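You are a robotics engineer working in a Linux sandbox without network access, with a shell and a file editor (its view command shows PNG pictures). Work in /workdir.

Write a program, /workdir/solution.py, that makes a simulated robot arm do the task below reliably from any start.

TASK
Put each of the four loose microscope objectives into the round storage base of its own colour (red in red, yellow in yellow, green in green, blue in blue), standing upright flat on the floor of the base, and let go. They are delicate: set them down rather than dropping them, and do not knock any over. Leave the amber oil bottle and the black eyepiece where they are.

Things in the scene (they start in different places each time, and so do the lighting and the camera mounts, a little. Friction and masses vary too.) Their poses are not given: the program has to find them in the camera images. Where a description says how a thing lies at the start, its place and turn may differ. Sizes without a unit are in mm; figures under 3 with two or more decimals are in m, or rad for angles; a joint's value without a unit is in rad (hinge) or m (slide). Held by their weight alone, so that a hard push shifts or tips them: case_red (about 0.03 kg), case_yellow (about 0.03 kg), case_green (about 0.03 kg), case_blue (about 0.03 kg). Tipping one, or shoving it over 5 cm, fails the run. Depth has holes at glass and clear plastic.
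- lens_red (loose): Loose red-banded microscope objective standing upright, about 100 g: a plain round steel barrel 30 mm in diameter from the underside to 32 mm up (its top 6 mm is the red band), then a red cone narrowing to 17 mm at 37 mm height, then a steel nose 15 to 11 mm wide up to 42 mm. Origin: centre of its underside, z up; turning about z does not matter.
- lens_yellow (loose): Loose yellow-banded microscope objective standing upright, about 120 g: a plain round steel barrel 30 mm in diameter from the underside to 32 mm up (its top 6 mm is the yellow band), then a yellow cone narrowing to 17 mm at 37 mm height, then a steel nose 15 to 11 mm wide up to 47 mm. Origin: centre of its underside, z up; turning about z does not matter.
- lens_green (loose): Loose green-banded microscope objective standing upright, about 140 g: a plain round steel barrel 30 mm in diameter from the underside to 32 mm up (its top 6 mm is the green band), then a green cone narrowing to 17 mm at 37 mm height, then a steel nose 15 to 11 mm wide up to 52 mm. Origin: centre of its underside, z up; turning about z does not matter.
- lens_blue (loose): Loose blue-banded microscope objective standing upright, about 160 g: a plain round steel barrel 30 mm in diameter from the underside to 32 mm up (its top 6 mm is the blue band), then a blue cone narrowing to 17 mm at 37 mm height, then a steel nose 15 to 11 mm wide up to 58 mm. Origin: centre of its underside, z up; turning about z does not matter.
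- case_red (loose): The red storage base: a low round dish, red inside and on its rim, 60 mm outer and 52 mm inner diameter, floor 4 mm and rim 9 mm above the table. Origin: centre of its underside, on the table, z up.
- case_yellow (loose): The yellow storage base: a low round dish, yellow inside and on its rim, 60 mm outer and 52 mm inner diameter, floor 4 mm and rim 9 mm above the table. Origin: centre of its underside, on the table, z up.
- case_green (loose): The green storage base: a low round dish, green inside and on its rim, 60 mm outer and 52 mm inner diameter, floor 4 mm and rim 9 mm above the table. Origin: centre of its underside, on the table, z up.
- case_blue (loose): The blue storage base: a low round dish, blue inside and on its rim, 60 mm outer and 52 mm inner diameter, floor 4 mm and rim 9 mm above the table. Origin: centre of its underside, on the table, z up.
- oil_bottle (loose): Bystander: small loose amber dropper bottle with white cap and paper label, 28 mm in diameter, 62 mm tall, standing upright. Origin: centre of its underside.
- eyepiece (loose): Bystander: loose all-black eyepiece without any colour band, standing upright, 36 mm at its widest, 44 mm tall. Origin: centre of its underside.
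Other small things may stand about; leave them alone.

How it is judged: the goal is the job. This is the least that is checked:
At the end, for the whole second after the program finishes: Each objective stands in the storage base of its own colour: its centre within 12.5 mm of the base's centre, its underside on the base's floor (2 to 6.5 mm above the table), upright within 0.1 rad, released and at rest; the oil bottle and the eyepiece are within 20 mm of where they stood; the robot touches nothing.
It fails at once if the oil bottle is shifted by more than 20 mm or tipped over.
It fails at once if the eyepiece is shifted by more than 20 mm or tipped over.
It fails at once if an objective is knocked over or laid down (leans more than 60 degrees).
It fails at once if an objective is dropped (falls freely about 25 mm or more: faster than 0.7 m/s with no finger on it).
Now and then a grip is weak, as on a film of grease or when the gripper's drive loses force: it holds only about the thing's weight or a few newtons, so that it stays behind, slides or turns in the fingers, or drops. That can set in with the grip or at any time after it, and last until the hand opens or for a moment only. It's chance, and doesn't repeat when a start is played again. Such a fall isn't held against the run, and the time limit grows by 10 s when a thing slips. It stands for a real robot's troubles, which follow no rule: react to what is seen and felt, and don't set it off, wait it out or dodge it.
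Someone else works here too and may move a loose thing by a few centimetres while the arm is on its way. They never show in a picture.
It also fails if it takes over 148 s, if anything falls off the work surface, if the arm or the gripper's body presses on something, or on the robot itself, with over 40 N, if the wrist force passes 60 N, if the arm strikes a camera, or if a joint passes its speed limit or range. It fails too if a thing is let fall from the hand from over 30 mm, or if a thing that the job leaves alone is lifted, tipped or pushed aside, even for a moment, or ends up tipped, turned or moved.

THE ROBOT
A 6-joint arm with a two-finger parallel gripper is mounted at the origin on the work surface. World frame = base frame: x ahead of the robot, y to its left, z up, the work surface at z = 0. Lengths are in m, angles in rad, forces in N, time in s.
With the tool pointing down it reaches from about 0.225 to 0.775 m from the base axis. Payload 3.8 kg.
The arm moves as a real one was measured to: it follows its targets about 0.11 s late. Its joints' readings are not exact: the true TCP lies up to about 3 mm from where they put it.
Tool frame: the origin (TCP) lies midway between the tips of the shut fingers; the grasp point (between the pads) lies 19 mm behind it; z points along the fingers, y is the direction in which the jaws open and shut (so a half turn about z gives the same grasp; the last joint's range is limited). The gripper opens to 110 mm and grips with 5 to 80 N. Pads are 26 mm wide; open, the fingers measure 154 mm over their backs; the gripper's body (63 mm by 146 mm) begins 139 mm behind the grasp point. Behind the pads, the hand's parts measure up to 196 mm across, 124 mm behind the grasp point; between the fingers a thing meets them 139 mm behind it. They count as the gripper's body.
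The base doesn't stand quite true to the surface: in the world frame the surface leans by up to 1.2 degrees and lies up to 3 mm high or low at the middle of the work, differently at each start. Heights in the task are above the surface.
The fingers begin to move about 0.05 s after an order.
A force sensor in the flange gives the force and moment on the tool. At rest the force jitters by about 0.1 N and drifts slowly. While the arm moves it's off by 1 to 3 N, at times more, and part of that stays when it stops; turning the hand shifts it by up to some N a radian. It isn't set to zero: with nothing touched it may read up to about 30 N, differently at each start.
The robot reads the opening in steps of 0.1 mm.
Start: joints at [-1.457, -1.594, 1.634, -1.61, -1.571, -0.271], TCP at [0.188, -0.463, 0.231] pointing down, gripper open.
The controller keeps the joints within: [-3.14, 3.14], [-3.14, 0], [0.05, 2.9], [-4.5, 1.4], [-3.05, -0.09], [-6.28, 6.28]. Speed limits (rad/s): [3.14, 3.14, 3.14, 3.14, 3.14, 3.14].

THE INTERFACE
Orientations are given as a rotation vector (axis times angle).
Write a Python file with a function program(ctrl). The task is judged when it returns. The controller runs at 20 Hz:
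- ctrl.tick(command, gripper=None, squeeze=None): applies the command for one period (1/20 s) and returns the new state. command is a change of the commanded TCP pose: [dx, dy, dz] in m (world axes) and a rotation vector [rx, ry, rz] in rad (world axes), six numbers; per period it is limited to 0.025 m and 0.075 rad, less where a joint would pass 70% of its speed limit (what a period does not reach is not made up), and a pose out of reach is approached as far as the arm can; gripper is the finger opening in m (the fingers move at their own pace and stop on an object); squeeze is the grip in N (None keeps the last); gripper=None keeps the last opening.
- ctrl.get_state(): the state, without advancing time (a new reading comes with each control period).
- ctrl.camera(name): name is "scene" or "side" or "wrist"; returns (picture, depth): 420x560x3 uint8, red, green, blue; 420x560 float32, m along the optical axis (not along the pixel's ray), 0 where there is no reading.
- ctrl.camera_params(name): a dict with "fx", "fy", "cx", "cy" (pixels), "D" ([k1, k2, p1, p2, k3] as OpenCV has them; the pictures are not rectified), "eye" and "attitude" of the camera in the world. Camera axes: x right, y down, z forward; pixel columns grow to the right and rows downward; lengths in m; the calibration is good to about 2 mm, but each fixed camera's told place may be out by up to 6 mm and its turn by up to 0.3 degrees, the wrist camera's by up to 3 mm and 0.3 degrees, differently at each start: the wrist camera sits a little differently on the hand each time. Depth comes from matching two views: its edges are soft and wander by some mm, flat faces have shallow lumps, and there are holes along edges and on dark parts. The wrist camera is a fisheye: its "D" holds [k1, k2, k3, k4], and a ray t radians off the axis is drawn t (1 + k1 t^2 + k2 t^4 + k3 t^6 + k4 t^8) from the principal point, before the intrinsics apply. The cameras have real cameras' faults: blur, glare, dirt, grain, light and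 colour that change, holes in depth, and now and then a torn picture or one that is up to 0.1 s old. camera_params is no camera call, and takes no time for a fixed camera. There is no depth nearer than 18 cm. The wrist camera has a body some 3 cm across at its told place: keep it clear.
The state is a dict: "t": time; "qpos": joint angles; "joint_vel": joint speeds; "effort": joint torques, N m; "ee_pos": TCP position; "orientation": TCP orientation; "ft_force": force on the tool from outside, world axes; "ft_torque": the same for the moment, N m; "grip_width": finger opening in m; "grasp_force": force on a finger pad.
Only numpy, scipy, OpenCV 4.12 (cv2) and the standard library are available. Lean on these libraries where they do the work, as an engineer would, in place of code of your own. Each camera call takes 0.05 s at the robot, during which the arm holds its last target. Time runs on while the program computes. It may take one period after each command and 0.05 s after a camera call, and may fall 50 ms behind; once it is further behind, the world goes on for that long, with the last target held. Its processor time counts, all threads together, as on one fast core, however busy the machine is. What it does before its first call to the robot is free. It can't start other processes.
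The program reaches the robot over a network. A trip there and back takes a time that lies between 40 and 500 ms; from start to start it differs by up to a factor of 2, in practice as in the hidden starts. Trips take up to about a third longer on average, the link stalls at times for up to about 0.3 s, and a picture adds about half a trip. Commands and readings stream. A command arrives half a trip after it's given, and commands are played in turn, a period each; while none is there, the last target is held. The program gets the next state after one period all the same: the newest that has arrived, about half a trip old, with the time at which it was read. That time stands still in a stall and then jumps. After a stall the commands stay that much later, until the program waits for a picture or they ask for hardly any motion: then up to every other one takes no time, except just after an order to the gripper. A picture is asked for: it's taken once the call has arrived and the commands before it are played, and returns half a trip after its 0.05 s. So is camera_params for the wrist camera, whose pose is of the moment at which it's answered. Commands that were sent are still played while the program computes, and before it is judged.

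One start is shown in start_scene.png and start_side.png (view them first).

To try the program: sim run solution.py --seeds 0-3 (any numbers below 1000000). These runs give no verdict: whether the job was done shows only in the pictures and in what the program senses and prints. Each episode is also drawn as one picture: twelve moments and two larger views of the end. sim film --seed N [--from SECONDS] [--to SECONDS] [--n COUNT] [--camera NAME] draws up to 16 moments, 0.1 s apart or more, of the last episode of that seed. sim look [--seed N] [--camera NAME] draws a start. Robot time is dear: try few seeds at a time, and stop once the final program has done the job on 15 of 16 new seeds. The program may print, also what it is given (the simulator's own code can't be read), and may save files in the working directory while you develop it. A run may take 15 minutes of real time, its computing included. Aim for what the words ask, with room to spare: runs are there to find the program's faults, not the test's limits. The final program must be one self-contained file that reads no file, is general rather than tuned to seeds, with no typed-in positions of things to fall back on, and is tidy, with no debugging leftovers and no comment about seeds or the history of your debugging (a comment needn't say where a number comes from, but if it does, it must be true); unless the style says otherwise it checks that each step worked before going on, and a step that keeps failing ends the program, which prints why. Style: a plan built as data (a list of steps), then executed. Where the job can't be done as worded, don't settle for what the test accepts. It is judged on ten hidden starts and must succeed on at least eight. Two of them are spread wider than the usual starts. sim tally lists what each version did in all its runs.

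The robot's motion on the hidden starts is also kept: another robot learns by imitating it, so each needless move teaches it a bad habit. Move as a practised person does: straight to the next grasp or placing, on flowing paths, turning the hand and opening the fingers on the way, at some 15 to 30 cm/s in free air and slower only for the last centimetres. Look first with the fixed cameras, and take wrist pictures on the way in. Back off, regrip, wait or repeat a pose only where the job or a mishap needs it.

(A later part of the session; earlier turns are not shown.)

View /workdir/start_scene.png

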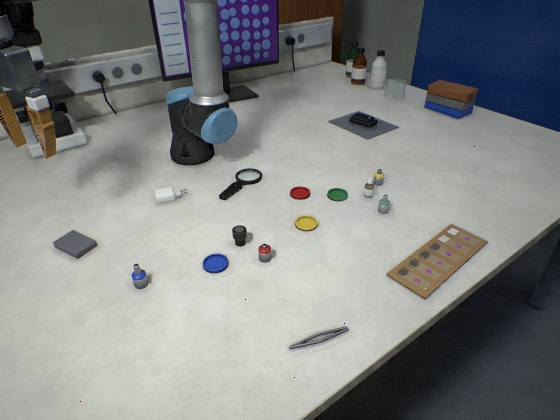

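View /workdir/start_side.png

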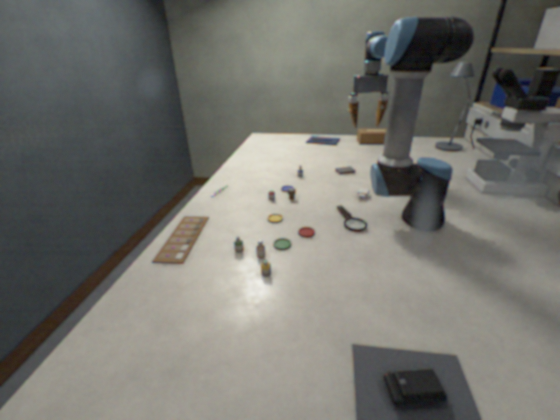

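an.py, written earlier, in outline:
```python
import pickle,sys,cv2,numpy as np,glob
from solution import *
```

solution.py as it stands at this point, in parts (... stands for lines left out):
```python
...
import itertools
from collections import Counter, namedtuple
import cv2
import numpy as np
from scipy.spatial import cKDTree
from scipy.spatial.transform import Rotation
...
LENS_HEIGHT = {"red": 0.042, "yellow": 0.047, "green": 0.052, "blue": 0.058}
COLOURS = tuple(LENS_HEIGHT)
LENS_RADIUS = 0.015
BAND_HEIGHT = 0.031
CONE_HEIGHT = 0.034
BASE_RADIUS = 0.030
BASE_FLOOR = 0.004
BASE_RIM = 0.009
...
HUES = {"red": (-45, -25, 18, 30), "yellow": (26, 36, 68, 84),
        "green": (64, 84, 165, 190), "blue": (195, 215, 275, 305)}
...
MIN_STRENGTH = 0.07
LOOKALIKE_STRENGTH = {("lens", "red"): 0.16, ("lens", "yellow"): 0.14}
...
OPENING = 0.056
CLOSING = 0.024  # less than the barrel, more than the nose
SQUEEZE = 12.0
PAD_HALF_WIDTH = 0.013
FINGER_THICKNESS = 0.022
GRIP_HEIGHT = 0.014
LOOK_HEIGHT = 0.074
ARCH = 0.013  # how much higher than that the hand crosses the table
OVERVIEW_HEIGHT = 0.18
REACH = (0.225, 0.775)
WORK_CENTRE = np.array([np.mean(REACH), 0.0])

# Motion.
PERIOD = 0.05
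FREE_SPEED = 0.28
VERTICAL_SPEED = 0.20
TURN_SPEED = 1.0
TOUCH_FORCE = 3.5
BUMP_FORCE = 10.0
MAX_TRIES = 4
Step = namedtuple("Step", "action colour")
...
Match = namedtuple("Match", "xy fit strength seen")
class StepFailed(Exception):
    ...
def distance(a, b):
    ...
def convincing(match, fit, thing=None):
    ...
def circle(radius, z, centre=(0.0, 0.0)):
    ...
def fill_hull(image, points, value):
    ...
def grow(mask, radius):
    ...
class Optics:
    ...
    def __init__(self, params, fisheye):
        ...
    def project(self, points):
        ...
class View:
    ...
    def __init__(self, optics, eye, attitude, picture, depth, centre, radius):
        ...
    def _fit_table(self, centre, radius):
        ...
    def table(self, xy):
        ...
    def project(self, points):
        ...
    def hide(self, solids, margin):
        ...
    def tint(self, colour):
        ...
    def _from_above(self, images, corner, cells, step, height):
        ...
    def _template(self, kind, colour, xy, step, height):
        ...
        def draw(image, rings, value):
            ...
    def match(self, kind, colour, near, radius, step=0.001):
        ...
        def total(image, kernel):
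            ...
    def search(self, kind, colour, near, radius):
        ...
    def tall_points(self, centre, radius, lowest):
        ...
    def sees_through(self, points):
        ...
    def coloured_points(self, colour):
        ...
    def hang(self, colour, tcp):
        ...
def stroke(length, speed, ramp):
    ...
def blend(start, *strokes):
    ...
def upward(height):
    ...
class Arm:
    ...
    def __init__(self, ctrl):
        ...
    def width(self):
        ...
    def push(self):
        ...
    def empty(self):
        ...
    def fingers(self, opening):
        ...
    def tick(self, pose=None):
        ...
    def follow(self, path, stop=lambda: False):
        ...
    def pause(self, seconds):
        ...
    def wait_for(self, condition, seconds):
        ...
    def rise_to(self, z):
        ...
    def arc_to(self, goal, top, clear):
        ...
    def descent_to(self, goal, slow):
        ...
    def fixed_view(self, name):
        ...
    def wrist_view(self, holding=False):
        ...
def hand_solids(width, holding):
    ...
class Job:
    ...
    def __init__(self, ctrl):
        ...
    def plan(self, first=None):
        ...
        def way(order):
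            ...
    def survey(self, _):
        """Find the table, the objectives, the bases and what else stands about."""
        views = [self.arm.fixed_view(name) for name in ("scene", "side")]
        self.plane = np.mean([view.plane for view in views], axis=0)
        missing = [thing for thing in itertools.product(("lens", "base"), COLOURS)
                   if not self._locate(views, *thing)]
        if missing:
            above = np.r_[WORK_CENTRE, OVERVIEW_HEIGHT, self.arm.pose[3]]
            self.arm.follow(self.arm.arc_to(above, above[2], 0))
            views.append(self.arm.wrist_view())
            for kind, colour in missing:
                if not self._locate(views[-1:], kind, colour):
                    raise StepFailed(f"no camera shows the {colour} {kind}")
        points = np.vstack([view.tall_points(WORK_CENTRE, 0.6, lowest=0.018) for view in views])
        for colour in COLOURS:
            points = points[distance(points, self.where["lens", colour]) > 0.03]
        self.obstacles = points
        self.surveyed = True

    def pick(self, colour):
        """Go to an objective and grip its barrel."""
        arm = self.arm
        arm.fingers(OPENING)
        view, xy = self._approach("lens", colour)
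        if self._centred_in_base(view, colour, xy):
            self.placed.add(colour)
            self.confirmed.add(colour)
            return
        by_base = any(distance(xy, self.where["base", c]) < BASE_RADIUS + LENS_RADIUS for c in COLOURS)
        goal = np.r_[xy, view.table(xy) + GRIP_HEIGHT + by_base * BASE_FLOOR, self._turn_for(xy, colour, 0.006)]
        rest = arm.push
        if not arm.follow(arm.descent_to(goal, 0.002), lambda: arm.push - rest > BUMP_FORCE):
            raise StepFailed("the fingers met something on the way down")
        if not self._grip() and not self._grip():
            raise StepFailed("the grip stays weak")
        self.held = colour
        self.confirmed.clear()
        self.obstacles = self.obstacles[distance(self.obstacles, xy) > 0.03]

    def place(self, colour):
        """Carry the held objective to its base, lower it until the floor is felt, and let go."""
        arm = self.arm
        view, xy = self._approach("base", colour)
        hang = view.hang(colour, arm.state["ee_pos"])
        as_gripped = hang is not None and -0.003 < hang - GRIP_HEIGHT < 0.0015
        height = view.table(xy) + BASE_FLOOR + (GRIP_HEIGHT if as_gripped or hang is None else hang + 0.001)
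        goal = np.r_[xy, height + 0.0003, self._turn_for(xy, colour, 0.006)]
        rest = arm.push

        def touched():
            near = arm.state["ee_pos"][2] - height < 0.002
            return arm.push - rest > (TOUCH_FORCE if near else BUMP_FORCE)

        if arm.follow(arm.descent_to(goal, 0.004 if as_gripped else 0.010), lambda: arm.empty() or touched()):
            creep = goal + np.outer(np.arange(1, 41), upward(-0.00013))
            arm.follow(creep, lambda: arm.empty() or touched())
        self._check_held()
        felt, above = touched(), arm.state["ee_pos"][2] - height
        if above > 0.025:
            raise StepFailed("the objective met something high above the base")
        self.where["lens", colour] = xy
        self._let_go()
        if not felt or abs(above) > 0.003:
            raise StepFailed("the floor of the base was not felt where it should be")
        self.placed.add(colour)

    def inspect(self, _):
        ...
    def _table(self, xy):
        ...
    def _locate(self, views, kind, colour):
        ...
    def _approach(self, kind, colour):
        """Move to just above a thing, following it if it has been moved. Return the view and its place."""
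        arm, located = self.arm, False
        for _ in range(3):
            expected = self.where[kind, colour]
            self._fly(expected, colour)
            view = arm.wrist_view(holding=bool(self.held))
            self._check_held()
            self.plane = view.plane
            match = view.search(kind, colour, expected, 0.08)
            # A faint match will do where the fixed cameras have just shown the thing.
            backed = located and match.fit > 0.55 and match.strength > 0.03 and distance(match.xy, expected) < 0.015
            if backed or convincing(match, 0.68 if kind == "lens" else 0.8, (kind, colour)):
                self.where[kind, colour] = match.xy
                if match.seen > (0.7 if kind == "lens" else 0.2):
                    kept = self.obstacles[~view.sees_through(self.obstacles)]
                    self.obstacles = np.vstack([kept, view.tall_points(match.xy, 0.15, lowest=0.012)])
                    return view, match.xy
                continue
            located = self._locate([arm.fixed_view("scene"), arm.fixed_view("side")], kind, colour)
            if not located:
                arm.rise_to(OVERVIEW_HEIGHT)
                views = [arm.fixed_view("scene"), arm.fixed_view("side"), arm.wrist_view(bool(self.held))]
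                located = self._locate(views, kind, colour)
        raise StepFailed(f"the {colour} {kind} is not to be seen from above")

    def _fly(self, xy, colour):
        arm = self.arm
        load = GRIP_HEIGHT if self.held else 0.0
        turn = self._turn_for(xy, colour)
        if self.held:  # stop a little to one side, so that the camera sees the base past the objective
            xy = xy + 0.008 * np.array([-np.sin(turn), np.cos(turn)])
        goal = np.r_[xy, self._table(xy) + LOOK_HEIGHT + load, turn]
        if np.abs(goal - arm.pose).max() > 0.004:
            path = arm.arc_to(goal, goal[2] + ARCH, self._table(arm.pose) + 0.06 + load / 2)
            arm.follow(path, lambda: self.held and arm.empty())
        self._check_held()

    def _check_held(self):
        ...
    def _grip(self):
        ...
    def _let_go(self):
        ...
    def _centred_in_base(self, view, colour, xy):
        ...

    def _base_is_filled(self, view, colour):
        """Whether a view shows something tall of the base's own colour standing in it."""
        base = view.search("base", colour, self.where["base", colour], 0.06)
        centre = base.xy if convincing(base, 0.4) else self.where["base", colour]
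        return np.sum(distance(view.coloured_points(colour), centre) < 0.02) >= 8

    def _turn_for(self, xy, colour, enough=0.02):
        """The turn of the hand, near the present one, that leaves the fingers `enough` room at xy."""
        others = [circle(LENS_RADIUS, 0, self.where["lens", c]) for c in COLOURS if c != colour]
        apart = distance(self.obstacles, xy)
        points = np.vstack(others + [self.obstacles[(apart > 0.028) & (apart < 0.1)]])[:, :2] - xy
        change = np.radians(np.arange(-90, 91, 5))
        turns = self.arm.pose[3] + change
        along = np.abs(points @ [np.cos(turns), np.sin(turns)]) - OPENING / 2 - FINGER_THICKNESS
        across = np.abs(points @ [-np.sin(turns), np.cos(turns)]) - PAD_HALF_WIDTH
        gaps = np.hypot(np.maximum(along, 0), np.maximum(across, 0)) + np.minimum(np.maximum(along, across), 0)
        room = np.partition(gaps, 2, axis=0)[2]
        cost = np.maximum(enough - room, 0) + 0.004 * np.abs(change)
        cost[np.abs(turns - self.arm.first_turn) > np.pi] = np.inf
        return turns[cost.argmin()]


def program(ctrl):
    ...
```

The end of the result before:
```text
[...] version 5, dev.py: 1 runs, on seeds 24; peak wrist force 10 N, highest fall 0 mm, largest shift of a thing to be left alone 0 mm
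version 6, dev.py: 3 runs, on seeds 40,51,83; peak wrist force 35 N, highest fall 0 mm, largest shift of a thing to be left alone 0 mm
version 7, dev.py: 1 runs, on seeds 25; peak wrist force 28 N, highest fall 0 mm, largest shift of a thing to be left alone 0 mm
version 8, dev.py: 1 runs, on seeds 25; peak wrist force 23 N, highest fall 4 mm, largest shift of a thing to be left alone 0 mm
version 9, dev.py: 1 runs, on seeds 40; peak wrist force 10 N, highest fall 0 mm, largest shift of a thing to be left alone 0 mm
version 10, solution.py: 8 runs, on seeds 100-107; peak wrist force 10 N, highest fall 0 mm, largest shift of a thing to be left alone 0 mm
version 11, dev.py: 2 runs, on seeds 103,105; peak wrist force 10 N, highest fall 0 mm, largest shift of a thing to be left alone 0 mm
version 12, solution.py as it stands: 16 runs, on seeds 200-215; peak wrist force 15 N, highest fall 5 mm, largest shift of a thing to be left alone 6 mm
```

```bash
cd /workdir; for s in $(seq 200 215); do for c in scene side; do f=$(sim film --seed $s --n 2 --camera $c | sed 's/picture: //'); cp $f data/se_${s}_$c.png; done; done
python3 - <<'E'
import cv2,numpy as np
for k in range(2):
    T=[]
    for s in range(200+8*k,208+8*k):
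        r=[]
        for c,sl,f in(('scene',np.s_[160:330,110:430],1.7),('side',np.s_[160:330,210:420],1.7)):
            im=cv2.imread(f'data/se_{s}_{c}.png',0);a,b=im[:,:600][sl],im[:,600:][sl]
            r.append(cv2.resize(np.clip(np.dstack([a,a,b])*1.3,0,255).astype(np.uint8),None,fx=f,fy=f,interpolation=2))
        t=np.hstack(r);cv2.putText(t,str(s),(5,20),0,.7,(0,255,255),2);T.append(t)
    cv2.imwrite(f'pics/d{k}.png',np.vstack([np.hstack(T[i:i+2]) for i in range(0,8,2)]))
E
```

View /workdir/pics/d0.png

View /workdir/pics/d1.png

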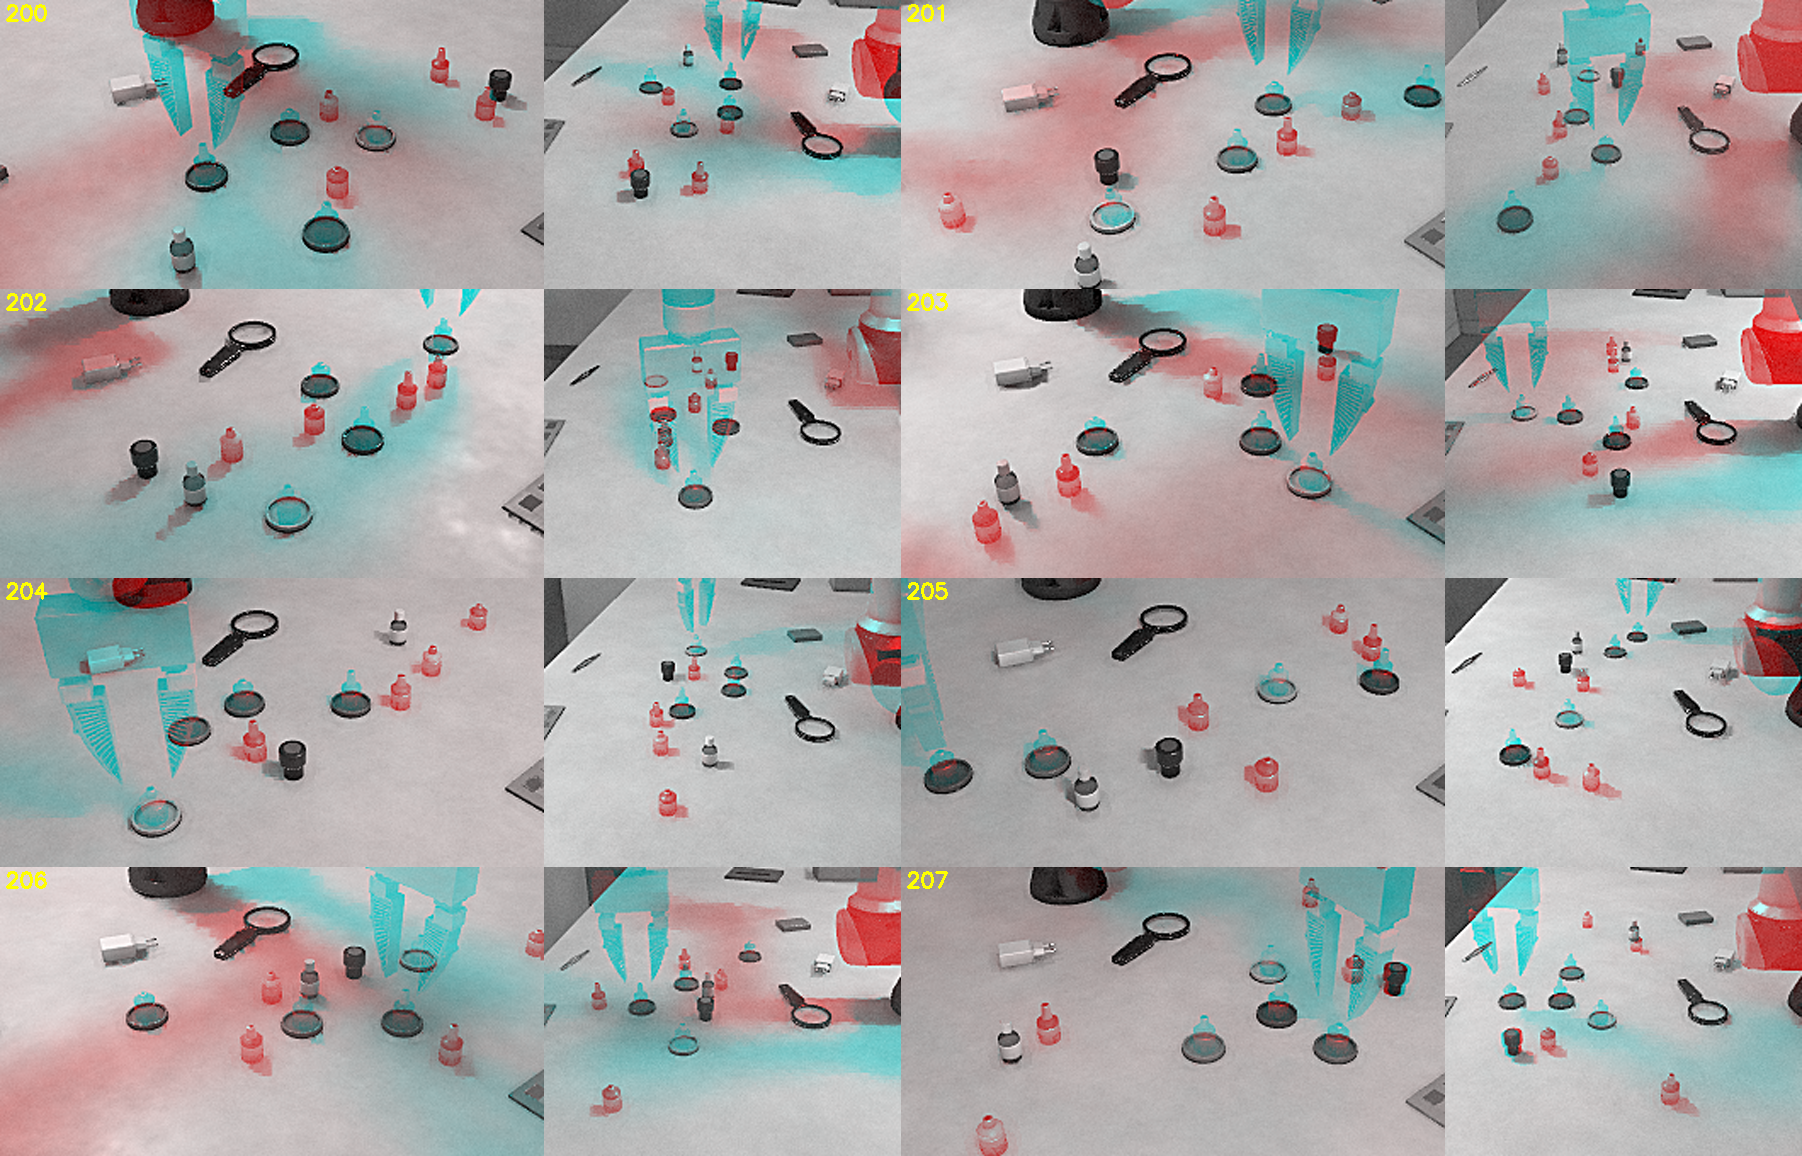

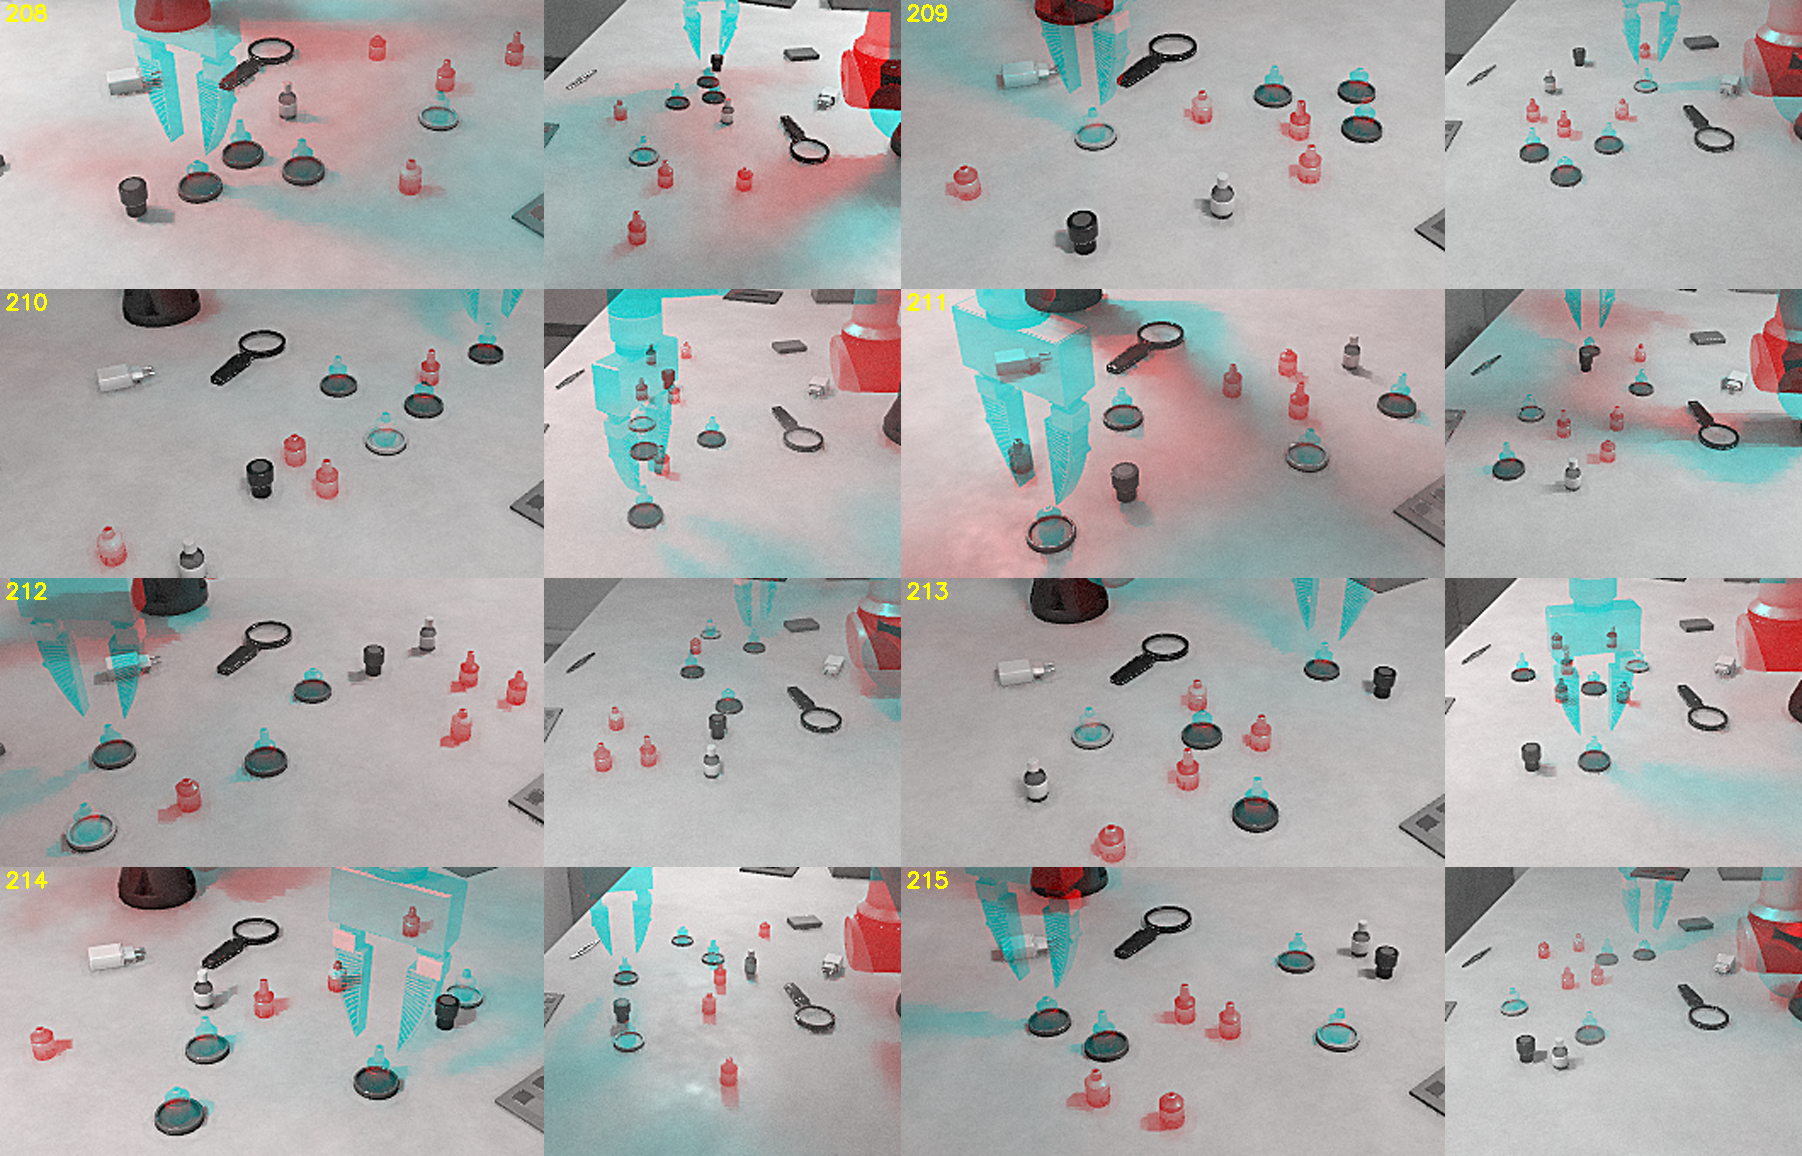

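```bash
cd /workdir; f=$(sim film --seed 207 --from 23.2 --to 27.7 --n 16 --camera wrist | sed 's/picture: //'); cp $f pics/a.png;  f=$(sim film --seed 207 --from 23.2 --to 27.7 --n 16 --camera side | sed 's/picture: //'); cp $f pics/b.png
```

View /workdir/pics/a.png

View /workdir/pics/b.png

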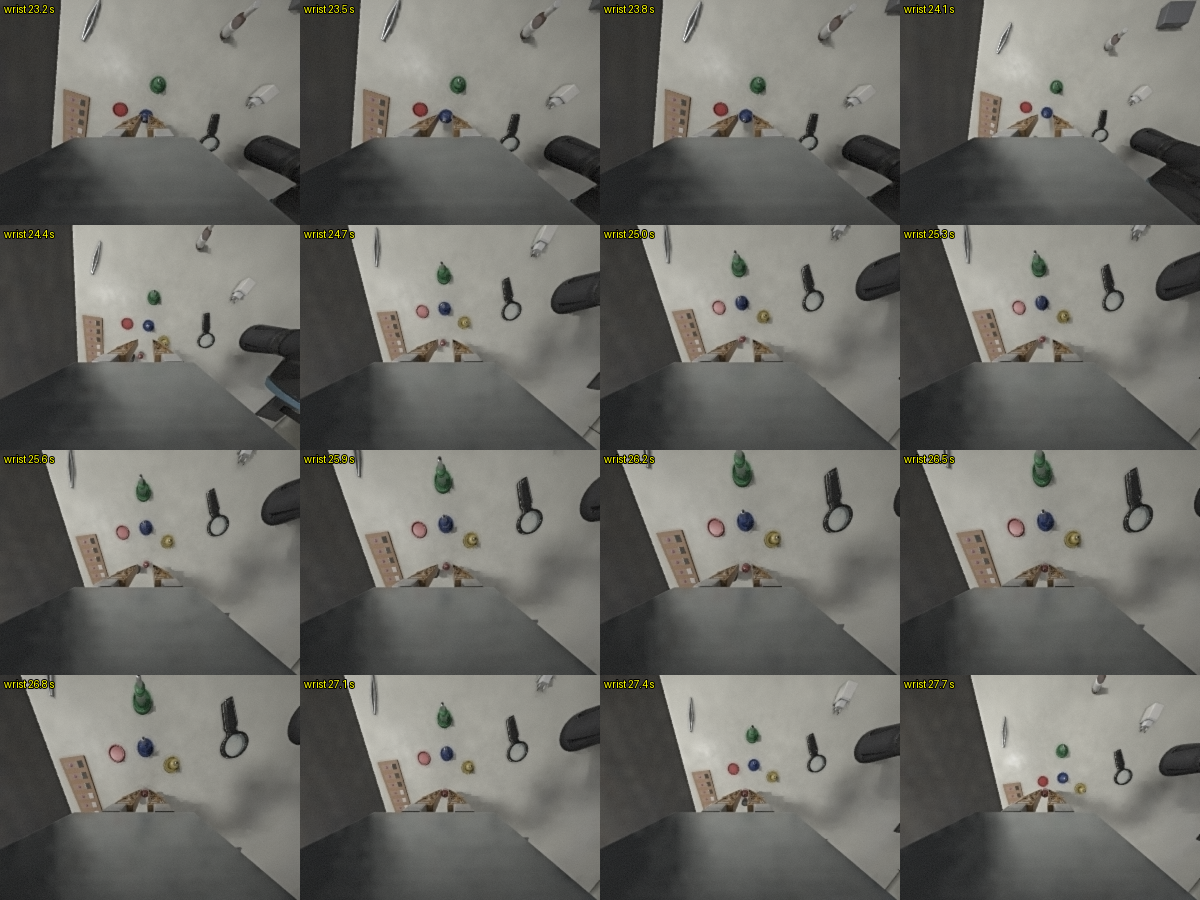

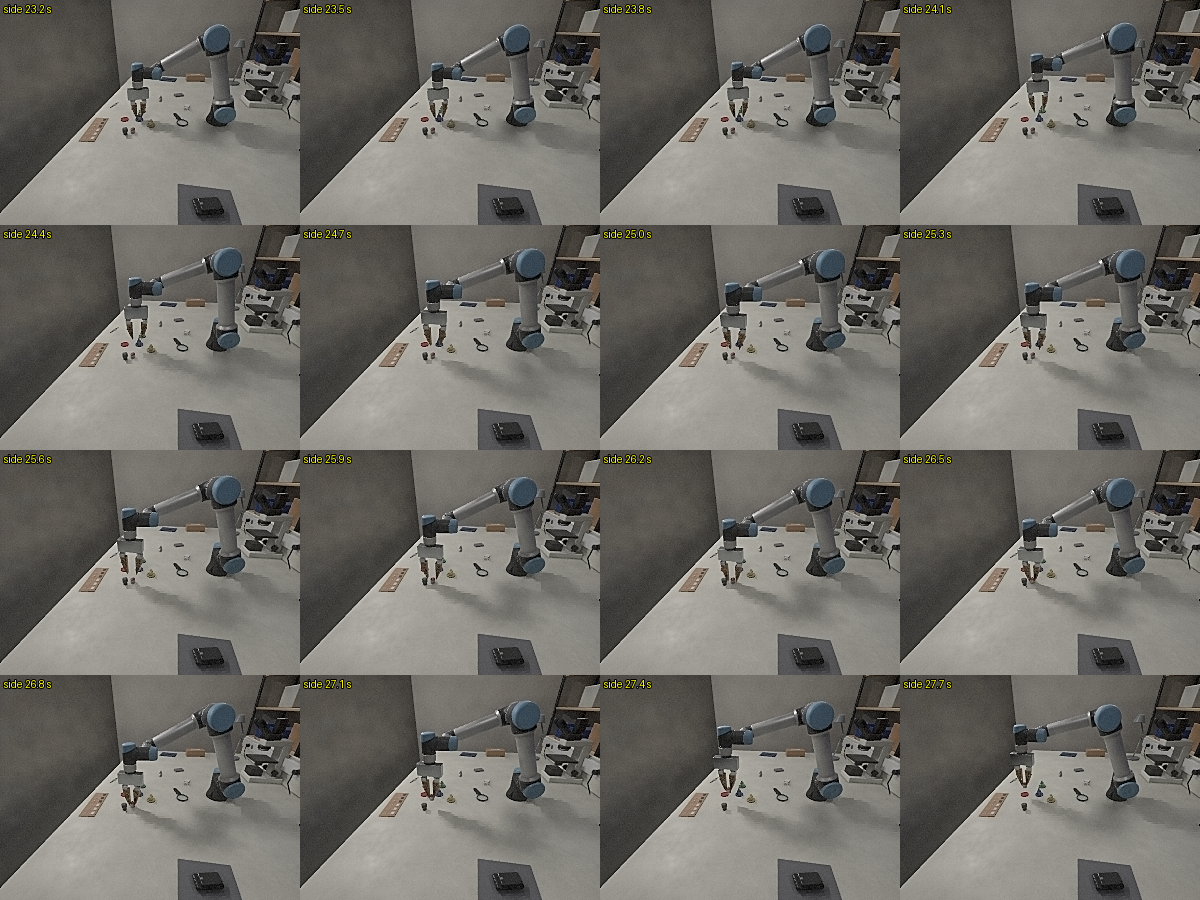

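```bash
cd /workdir; cat > inject.py <<'E'

_tf=Job._turn_for;_rec=[]
def _tf2(self,xy,colour,*a,**k):
    t=_tf(self,xy,colour,*a,**k);_rec.append((self.arm.state['t'],colour,np.array(xy),t,self.obstacles.copy(),dict(self.where)))
    if colour=='red':
        import pickle;pickle.dump(_rec,open('/workdir/data/turns.pkl','wb'))
    return t
Job._turn_for=_tf2
E
cat solution.py logtail.py inject.py > dev.py; sim run dev.py --seeds 207; sim tally | tail -2; python3 - <<'E'
from an import *
R=[r for r in pickle.load(open('data/turns.pkl','rb')) if r[1]=='red'][:2]
V=list(views(pickle.load(open(sorted(glob.glob('data/log*'))[-1],'rb'))));c=R[1][2];T=[]
px=lambda p:(int(300+(p[0]-c[0])*3000),int(300-(p[1]-c[1])*3000))
for t,_,xy,turn,obs,w in R:
    im=np.full((600,600,3),255,np.uint8)
    for p in obs:cv2.circle(im,px(p),1,(0,0,0),-1)
    cv2.circle(im,px(xy),45,(0,0,255),2);u=np.array([np.cos(turn),np.sin(turn)]);v=np.array([-u[1],u[0]])
    for s in(-1,1):cv2.polylines(im,[np.array([px(xy+s*a*u+b*v) for a,b in((.028,.013),(.05,.013),(.05,-.013),(.028,-.013))])],True,(0,140,255),2)
    T.append(im)
im=np.full((600,600,3),255,np.uint8)
for i,(n,v,st) in enumerate(V):
    col={'scene':(255,0,0),'side':(0,160,0),'wrist':(0,0,255)}[n]
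    if st['t']<R[1][0]+.1:
        P=v.tall_points(c,.1,.018);print(n,st['t'],np.sum(distance(P,c)>.028))
        for p in P:cv2.circle(im,px(p),1,col,-1)
cv2.imwrite('pics/a.png',np.hstack(T+[im]))
E
```

View /workdir/pics/a.png

```text
seed 207: ran (32.32 s, 0.65 s of it while the program computed)
  peaks (forces smoothed over 0.04 s; joint_speed as a share of its limit): {'wrist_N': 7.42, 'joint_speed': 0.24}; upsets: ['lens_red was moved 16 mm at 6.3 s']
  printed:
       cam scene
       cam side
      lens yellow 3.2167 [ 0.593 -0.374] f0.94 s0.46 v1.00 [ 0.01  -0.001] 
      base yellow 7.35 [0.475 0.126] f0.99 s0.49 v0.63 [0.    0.002] 0.013712612599635868
      lens green 10.9 [0.327 0.345] f0.93 s0.28 v1.00 [ 0.003 -0.005] 
      base green 14.8333 [ 0.579 -0.07 ] f0.98 s0.36 v0.64 [0.002 0.002] 0.014194580496062217
      lens blue 18.3667 [ 0.435 -0.234] f0.92 s0.37 v1.00 [ 0.008 -0.003] 
      base blue 21.7417 [0.576 0.063] f0.98 s0.46 v0.62 [0.001 0.003] 0.014293201615205545
      lens red 24.9917 [0.582 0.231] f0.96 s0.53 v1.00 [0.021 0.001] 
      base red 28.0917 [0.685 0.079] f0.98 s0.61 v0.67 [0.001 0.004] 0.013753297396236694
       cam scene
    30.9 s: all four objectives stand in their bases.
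    /workdir/data/log_1799229385_31834.pkl
seed 207 drawn, picture: /workdir/pics/film_43_207.png
1 run
version 12, solution.py as it stands: 16 runs, on seeds 200-215; peak wrist force 15 N, highest fall 5 mm, largest shift of a thing to be left alone 6 mm
version 13, dev.py: 1 runs, on seeds 207; peak wrist force 7 N, highest fall 0 mm, largest shift of a thing to be left alone 0 mm
scene 0.4 103
side 0.675 52
wrist 3.2167 0
wrist 7.35 108
wrist 10.9 317
wrist 14.8333 0
wrist 18.3667 0
wrist 21.7417 0
wrist 24.9917 691
```

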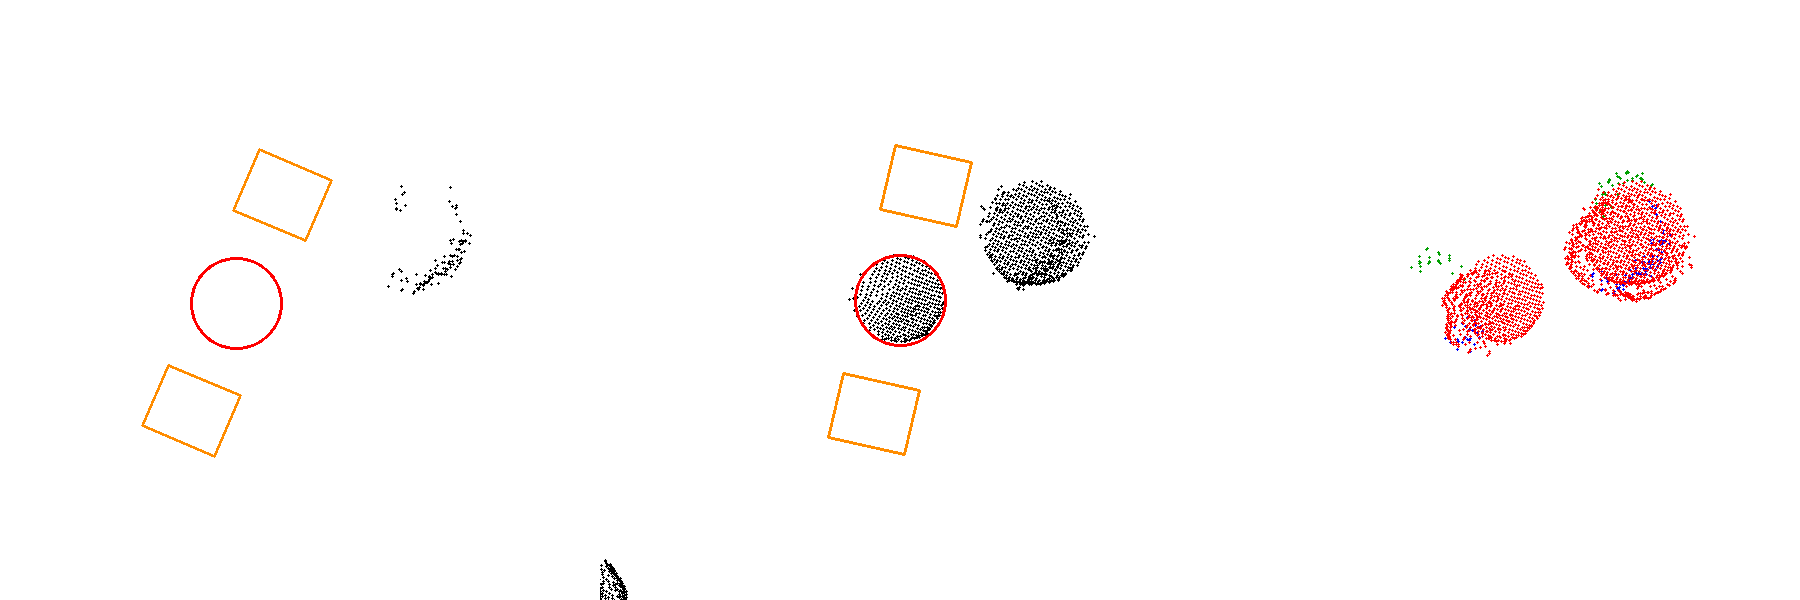

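```bash
cd /workdir; python3 - <<'E'
s=open('solution.py').read()
def rep(a,b):
    global s
    assert s.count(a)==1,a
    s=s.replace(a,b)
rep('''                    kept = self.obstacles[~view.sees_through(self.obstacles)]
                    self.obstacles = np.vstack([kept, view.tall_points(match.xy, 0.15, lowest=0.012)])
''','''                    if kind == "lens":
                        self._forget_obstacle(expected)
                    self._refresh_obstacles(view, match.xy)
''')
rep('''        self.obstacles = self.obstacles[distance(self.obstacles, xy) > 0.03]
''','''        self._forget_obstacle(xy)
''')
rep('''        points = np.vstack([view.tall_points(WORK_CENTRE, 0.6, lowest=0.018) for view in views])
        for colour in COLOURS:
            points = points[distance(points, self.where["lens", colour]) > 0.03]
        self.obstacles = points
''','''        self.obstacles = np.vstack([view.tall_points(WORK_CENTRE, 0.6, lowest=0.018) for view in views])
        for colour in COLOURS:
            self._forget_obstacle(self.where["lens", colour])
''')
rep('''    def _turn_for(self, xy, colour, enough=0.02):''','''    def _forget_obstacle(self, xy):
        """Drop the obstacle points that belong to an objective at xy."""
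        self.obstacles = self.obstacles[distance(self.obstacles, xy) > 0.028]

    def _refresh_obstacles(self, view, centre):
        """Near a wrist view's centre, drop the points it sees through and add those it shows."""
        gone = distance(self.obstacles, centre) < 0.2
        gone[gone] = view.sees_through(self.obstacles[gone])
        self.obstacles = np.vstack([self.obstacles[~gone], view.tall_points(centre, 0.25, lowest=0.012)])

    def _turn_for(self, xy, colour, enough):''')
s=s.replace('self._turn_for(xy, colour, 0.006)','self._turn_for(xy, colour, ROOM_SEEN)')
rep('turn = self._turn_for(xy, colour)','turn = self._turn_for(xy, colour, ROOM_PLANNED)')
rep('(apart < 0.1)','(apart < 0.12)')
rep('OVERVIEW_HEIGHT = 0.18\n','''OVERVIEW_HEIGHT = 0.18
# Room wanted around the fingers: on setting off, when the target may yet be moved, and once it is seen.
ROOM_PLANNED = 0.040
ROOM_SEEN = 0.020
''')
rep('''        goal = np.r_[xy, view.table(xy) + GRIP_HEIGHT + by_base * BASE_FLOOR, self._turn_for(xy, colour, ROOM_SEEN)]
''','''        height = view.table(xy) + GRIP_HEIGHT + by_base * BASE_FLOOR
        goal = np.r_[xy, height, self._turn_for(xy, colour, ROOM_SEEN)]
''')
open('solution.py','w').write(s)
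E
cat > inject.py <<'E'

_tf=Job._turn_for
def _tf2(self,xy,colour,enough):
    t=_tf(self,xy,colour,enough)
    a=distance(self.obstacles,xy);P=np.vstack([circle(LENS_RADIUS,0,self.where['lens',c]) for c in COLOURS if c!=colour]+[self.obstacles[a>.028]])[:,:2]-xy
    g=np.hypot(np.maximum(abs(P@[np.cos(t),np.sin(t)])-.05,0),np.maximum(abs(P@[-np.sin(t),np.cos(t)])-.013,0))
    print('     turn %.0f room %.0f (want %.0f)'%(np.degrees(t-self.arm.pose[3]),np.sort(g)[2]*1e3,enough*1e3));return t
Job._turn_for=_tf2
E
cat solution.py logtail.py inject.py > dev.py; sim run dev.py --seeds 206-207; sim tally | tail -2
```

```text
seed 206: ran (38.88 s, 0.88 s of it while the program computed)
  peaks (forces smoothed over 0.04 s; joint_speed as a share of its limit): {'wrist_N': 10.76, 'joint_speed': 0.4}; upsets: ['lens_red was moved 22 mm at 10.5 s']
  printed:
       cam scene
       cam side
         turn -55 room 37 (want 40)
      lens yellow 4.0083 [ 0.455 -0.051] f0.94 s0.45 v1.00 [0.003 0.   ] 
         turn 0 room 36 (want 20)
         turn 0 room 83 (want 40)
      base yellow 7.7 [0.505 0.203] f0.98 s0.60 v0.62 [-0.003  0.006] 0.013885457290930533
         turn 0 room 77 (want 20)
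         turn 0 room 174 (want 40)
      lens red 11.475 [0.586 0.409] f0.95 s0.55 v0.73 [-0.007  0.023] 
         turn 0 room 188 (want 20)
         turn 0 room 130 (want 40)
    13.6 s: place red failed: the objective slipped out of the fingers
         turn 0 room 188 (want 40)
      lens red 14.825 [0.586 0.409] f0.95 s0.62 v1.00 [0. 0.] 
         turn 0 room 188 (want 20)
         turn 0 room 130 (want 40)
      base red 19.7417 [ 0.393 -0.227] f0.99 s0.66 v0.69 [-0.002  0.   ] 0.014368546330095142
         turn 0 room 119 (want 20)
         turn 0 room 103 (want 40)
      lens green 23.5667 [ 0.556 -0.147] f0.91 s0.30 v1.00 [0.004 0.   ] 
         turn 0 room 104 (want 20)
         turn 45 room 41 (want 40)
      base green 26.9083 [ 0.538 -0.051] f0.98 s0.39 v0.60 [-0.001  0.004] 0.014211926328869431
         turn 0 room 37 (want 20)
         turn 0 room 145 (want 40)
      lens blue 30.7167 [0.714 0.071] f0.91 s0.53 v1.00 [0.003 0.002] 
         turn 0 room 146 (want 20)
         turn 0 room 77 (want 40)
      base blue 33.6333 [0.619 0.068] f0.98 s0.63 v0.59 [-0.001  0.004] 0.014249671497395866
         turn 0 room 75 (want 20)
       cam scene
       cam side
    37.5 s: all four objectives stand in their bases.
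    /workdir/data/log_1799229504_711.pkl
seed 207: ran (33.47 s, 0.83 s of it while the program computed)
  peaks (forces smoothed over 0.04 s; joint_speed as a share of its limit): {'wrist_N': 7.89, 'joint_speed': 0.31}; upsets: ['lens_red was moved 16 mm at 6.3 s']
  printed:
       cam scene
       cam side
         turn 0 room 114 (want 40)
      lens yellow 3.1333 [ 0.593 -0.374] f0.93 s0.45 v1.00 [ 0.01  -0.001] 
         turn 0 room 122 (want 20)
         turn 0 room 73 (want 40)
      base yellow 7.3333 [0.475 0.126] f0.99 s0.48 v0.61 [-0.001  0.003] 0.013194398201301041
         turn 0 room 71 (want 20)
         turn 0 room 208 (want 40)
      lens green 11.0083 [0.328 0.345] f0.92 s0.29 v1.00 [ 0.003 -0.003] 
         turn 0 room 204 (want 20)
         turn 0 room 154 (want 40)
      base green 15.0 [ 0.579 -0.07 ] f0.98 s0.36 v0.64 [0.001 0.002] 0.014253398102713491
         turn 0 room 150 (want 20)
         turn 0 room 34 (want 40)
      lens blue 18.5417 [ 0.435 -0.234] f0.92 s0.37 v1.00 [ 0.008 -0.003] 
         turn 0 room 33 (want 20)
         turn 0 room 73 (want 40)
      base blue 21.9833 [0.576 0.064] f0.98 s0.45 v0.60 [0.001 0.004] 0.014488533501852738
         turn 0 room 70 (want 20)
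         turn 70 room 40 (want 40)
      lens red 25.6583 [0.581 0.232] f0.96 s0.54 v1.00 [0.02  0.002] 
         turn 20 room 20 (want 20)
         turn 0 room 75 (want 40)
      base red 29.025 [0.684 0.081] f0.99 s0.62 v0.71 [0.    0.007] 0.013505859758707911
         turn 0 room 77 (want 20)
       cam scene
    32.0 s: all four objectives stand in their bases.
    /workdir/data/log_1799229492_712.pkl
seed 206 drawn, picture: /workdir/pics/film_45_206.png
seed 207 drawn, picture: /workdir/pics/film_45_207.png
2 run
version 14, dev.py: 2 runs, on seeds 206-207; peak wrist force 11 N, highest fall 0 mm, largest shift of a thing to be left alone 0 mm
The program as it stands hasn't run.
```

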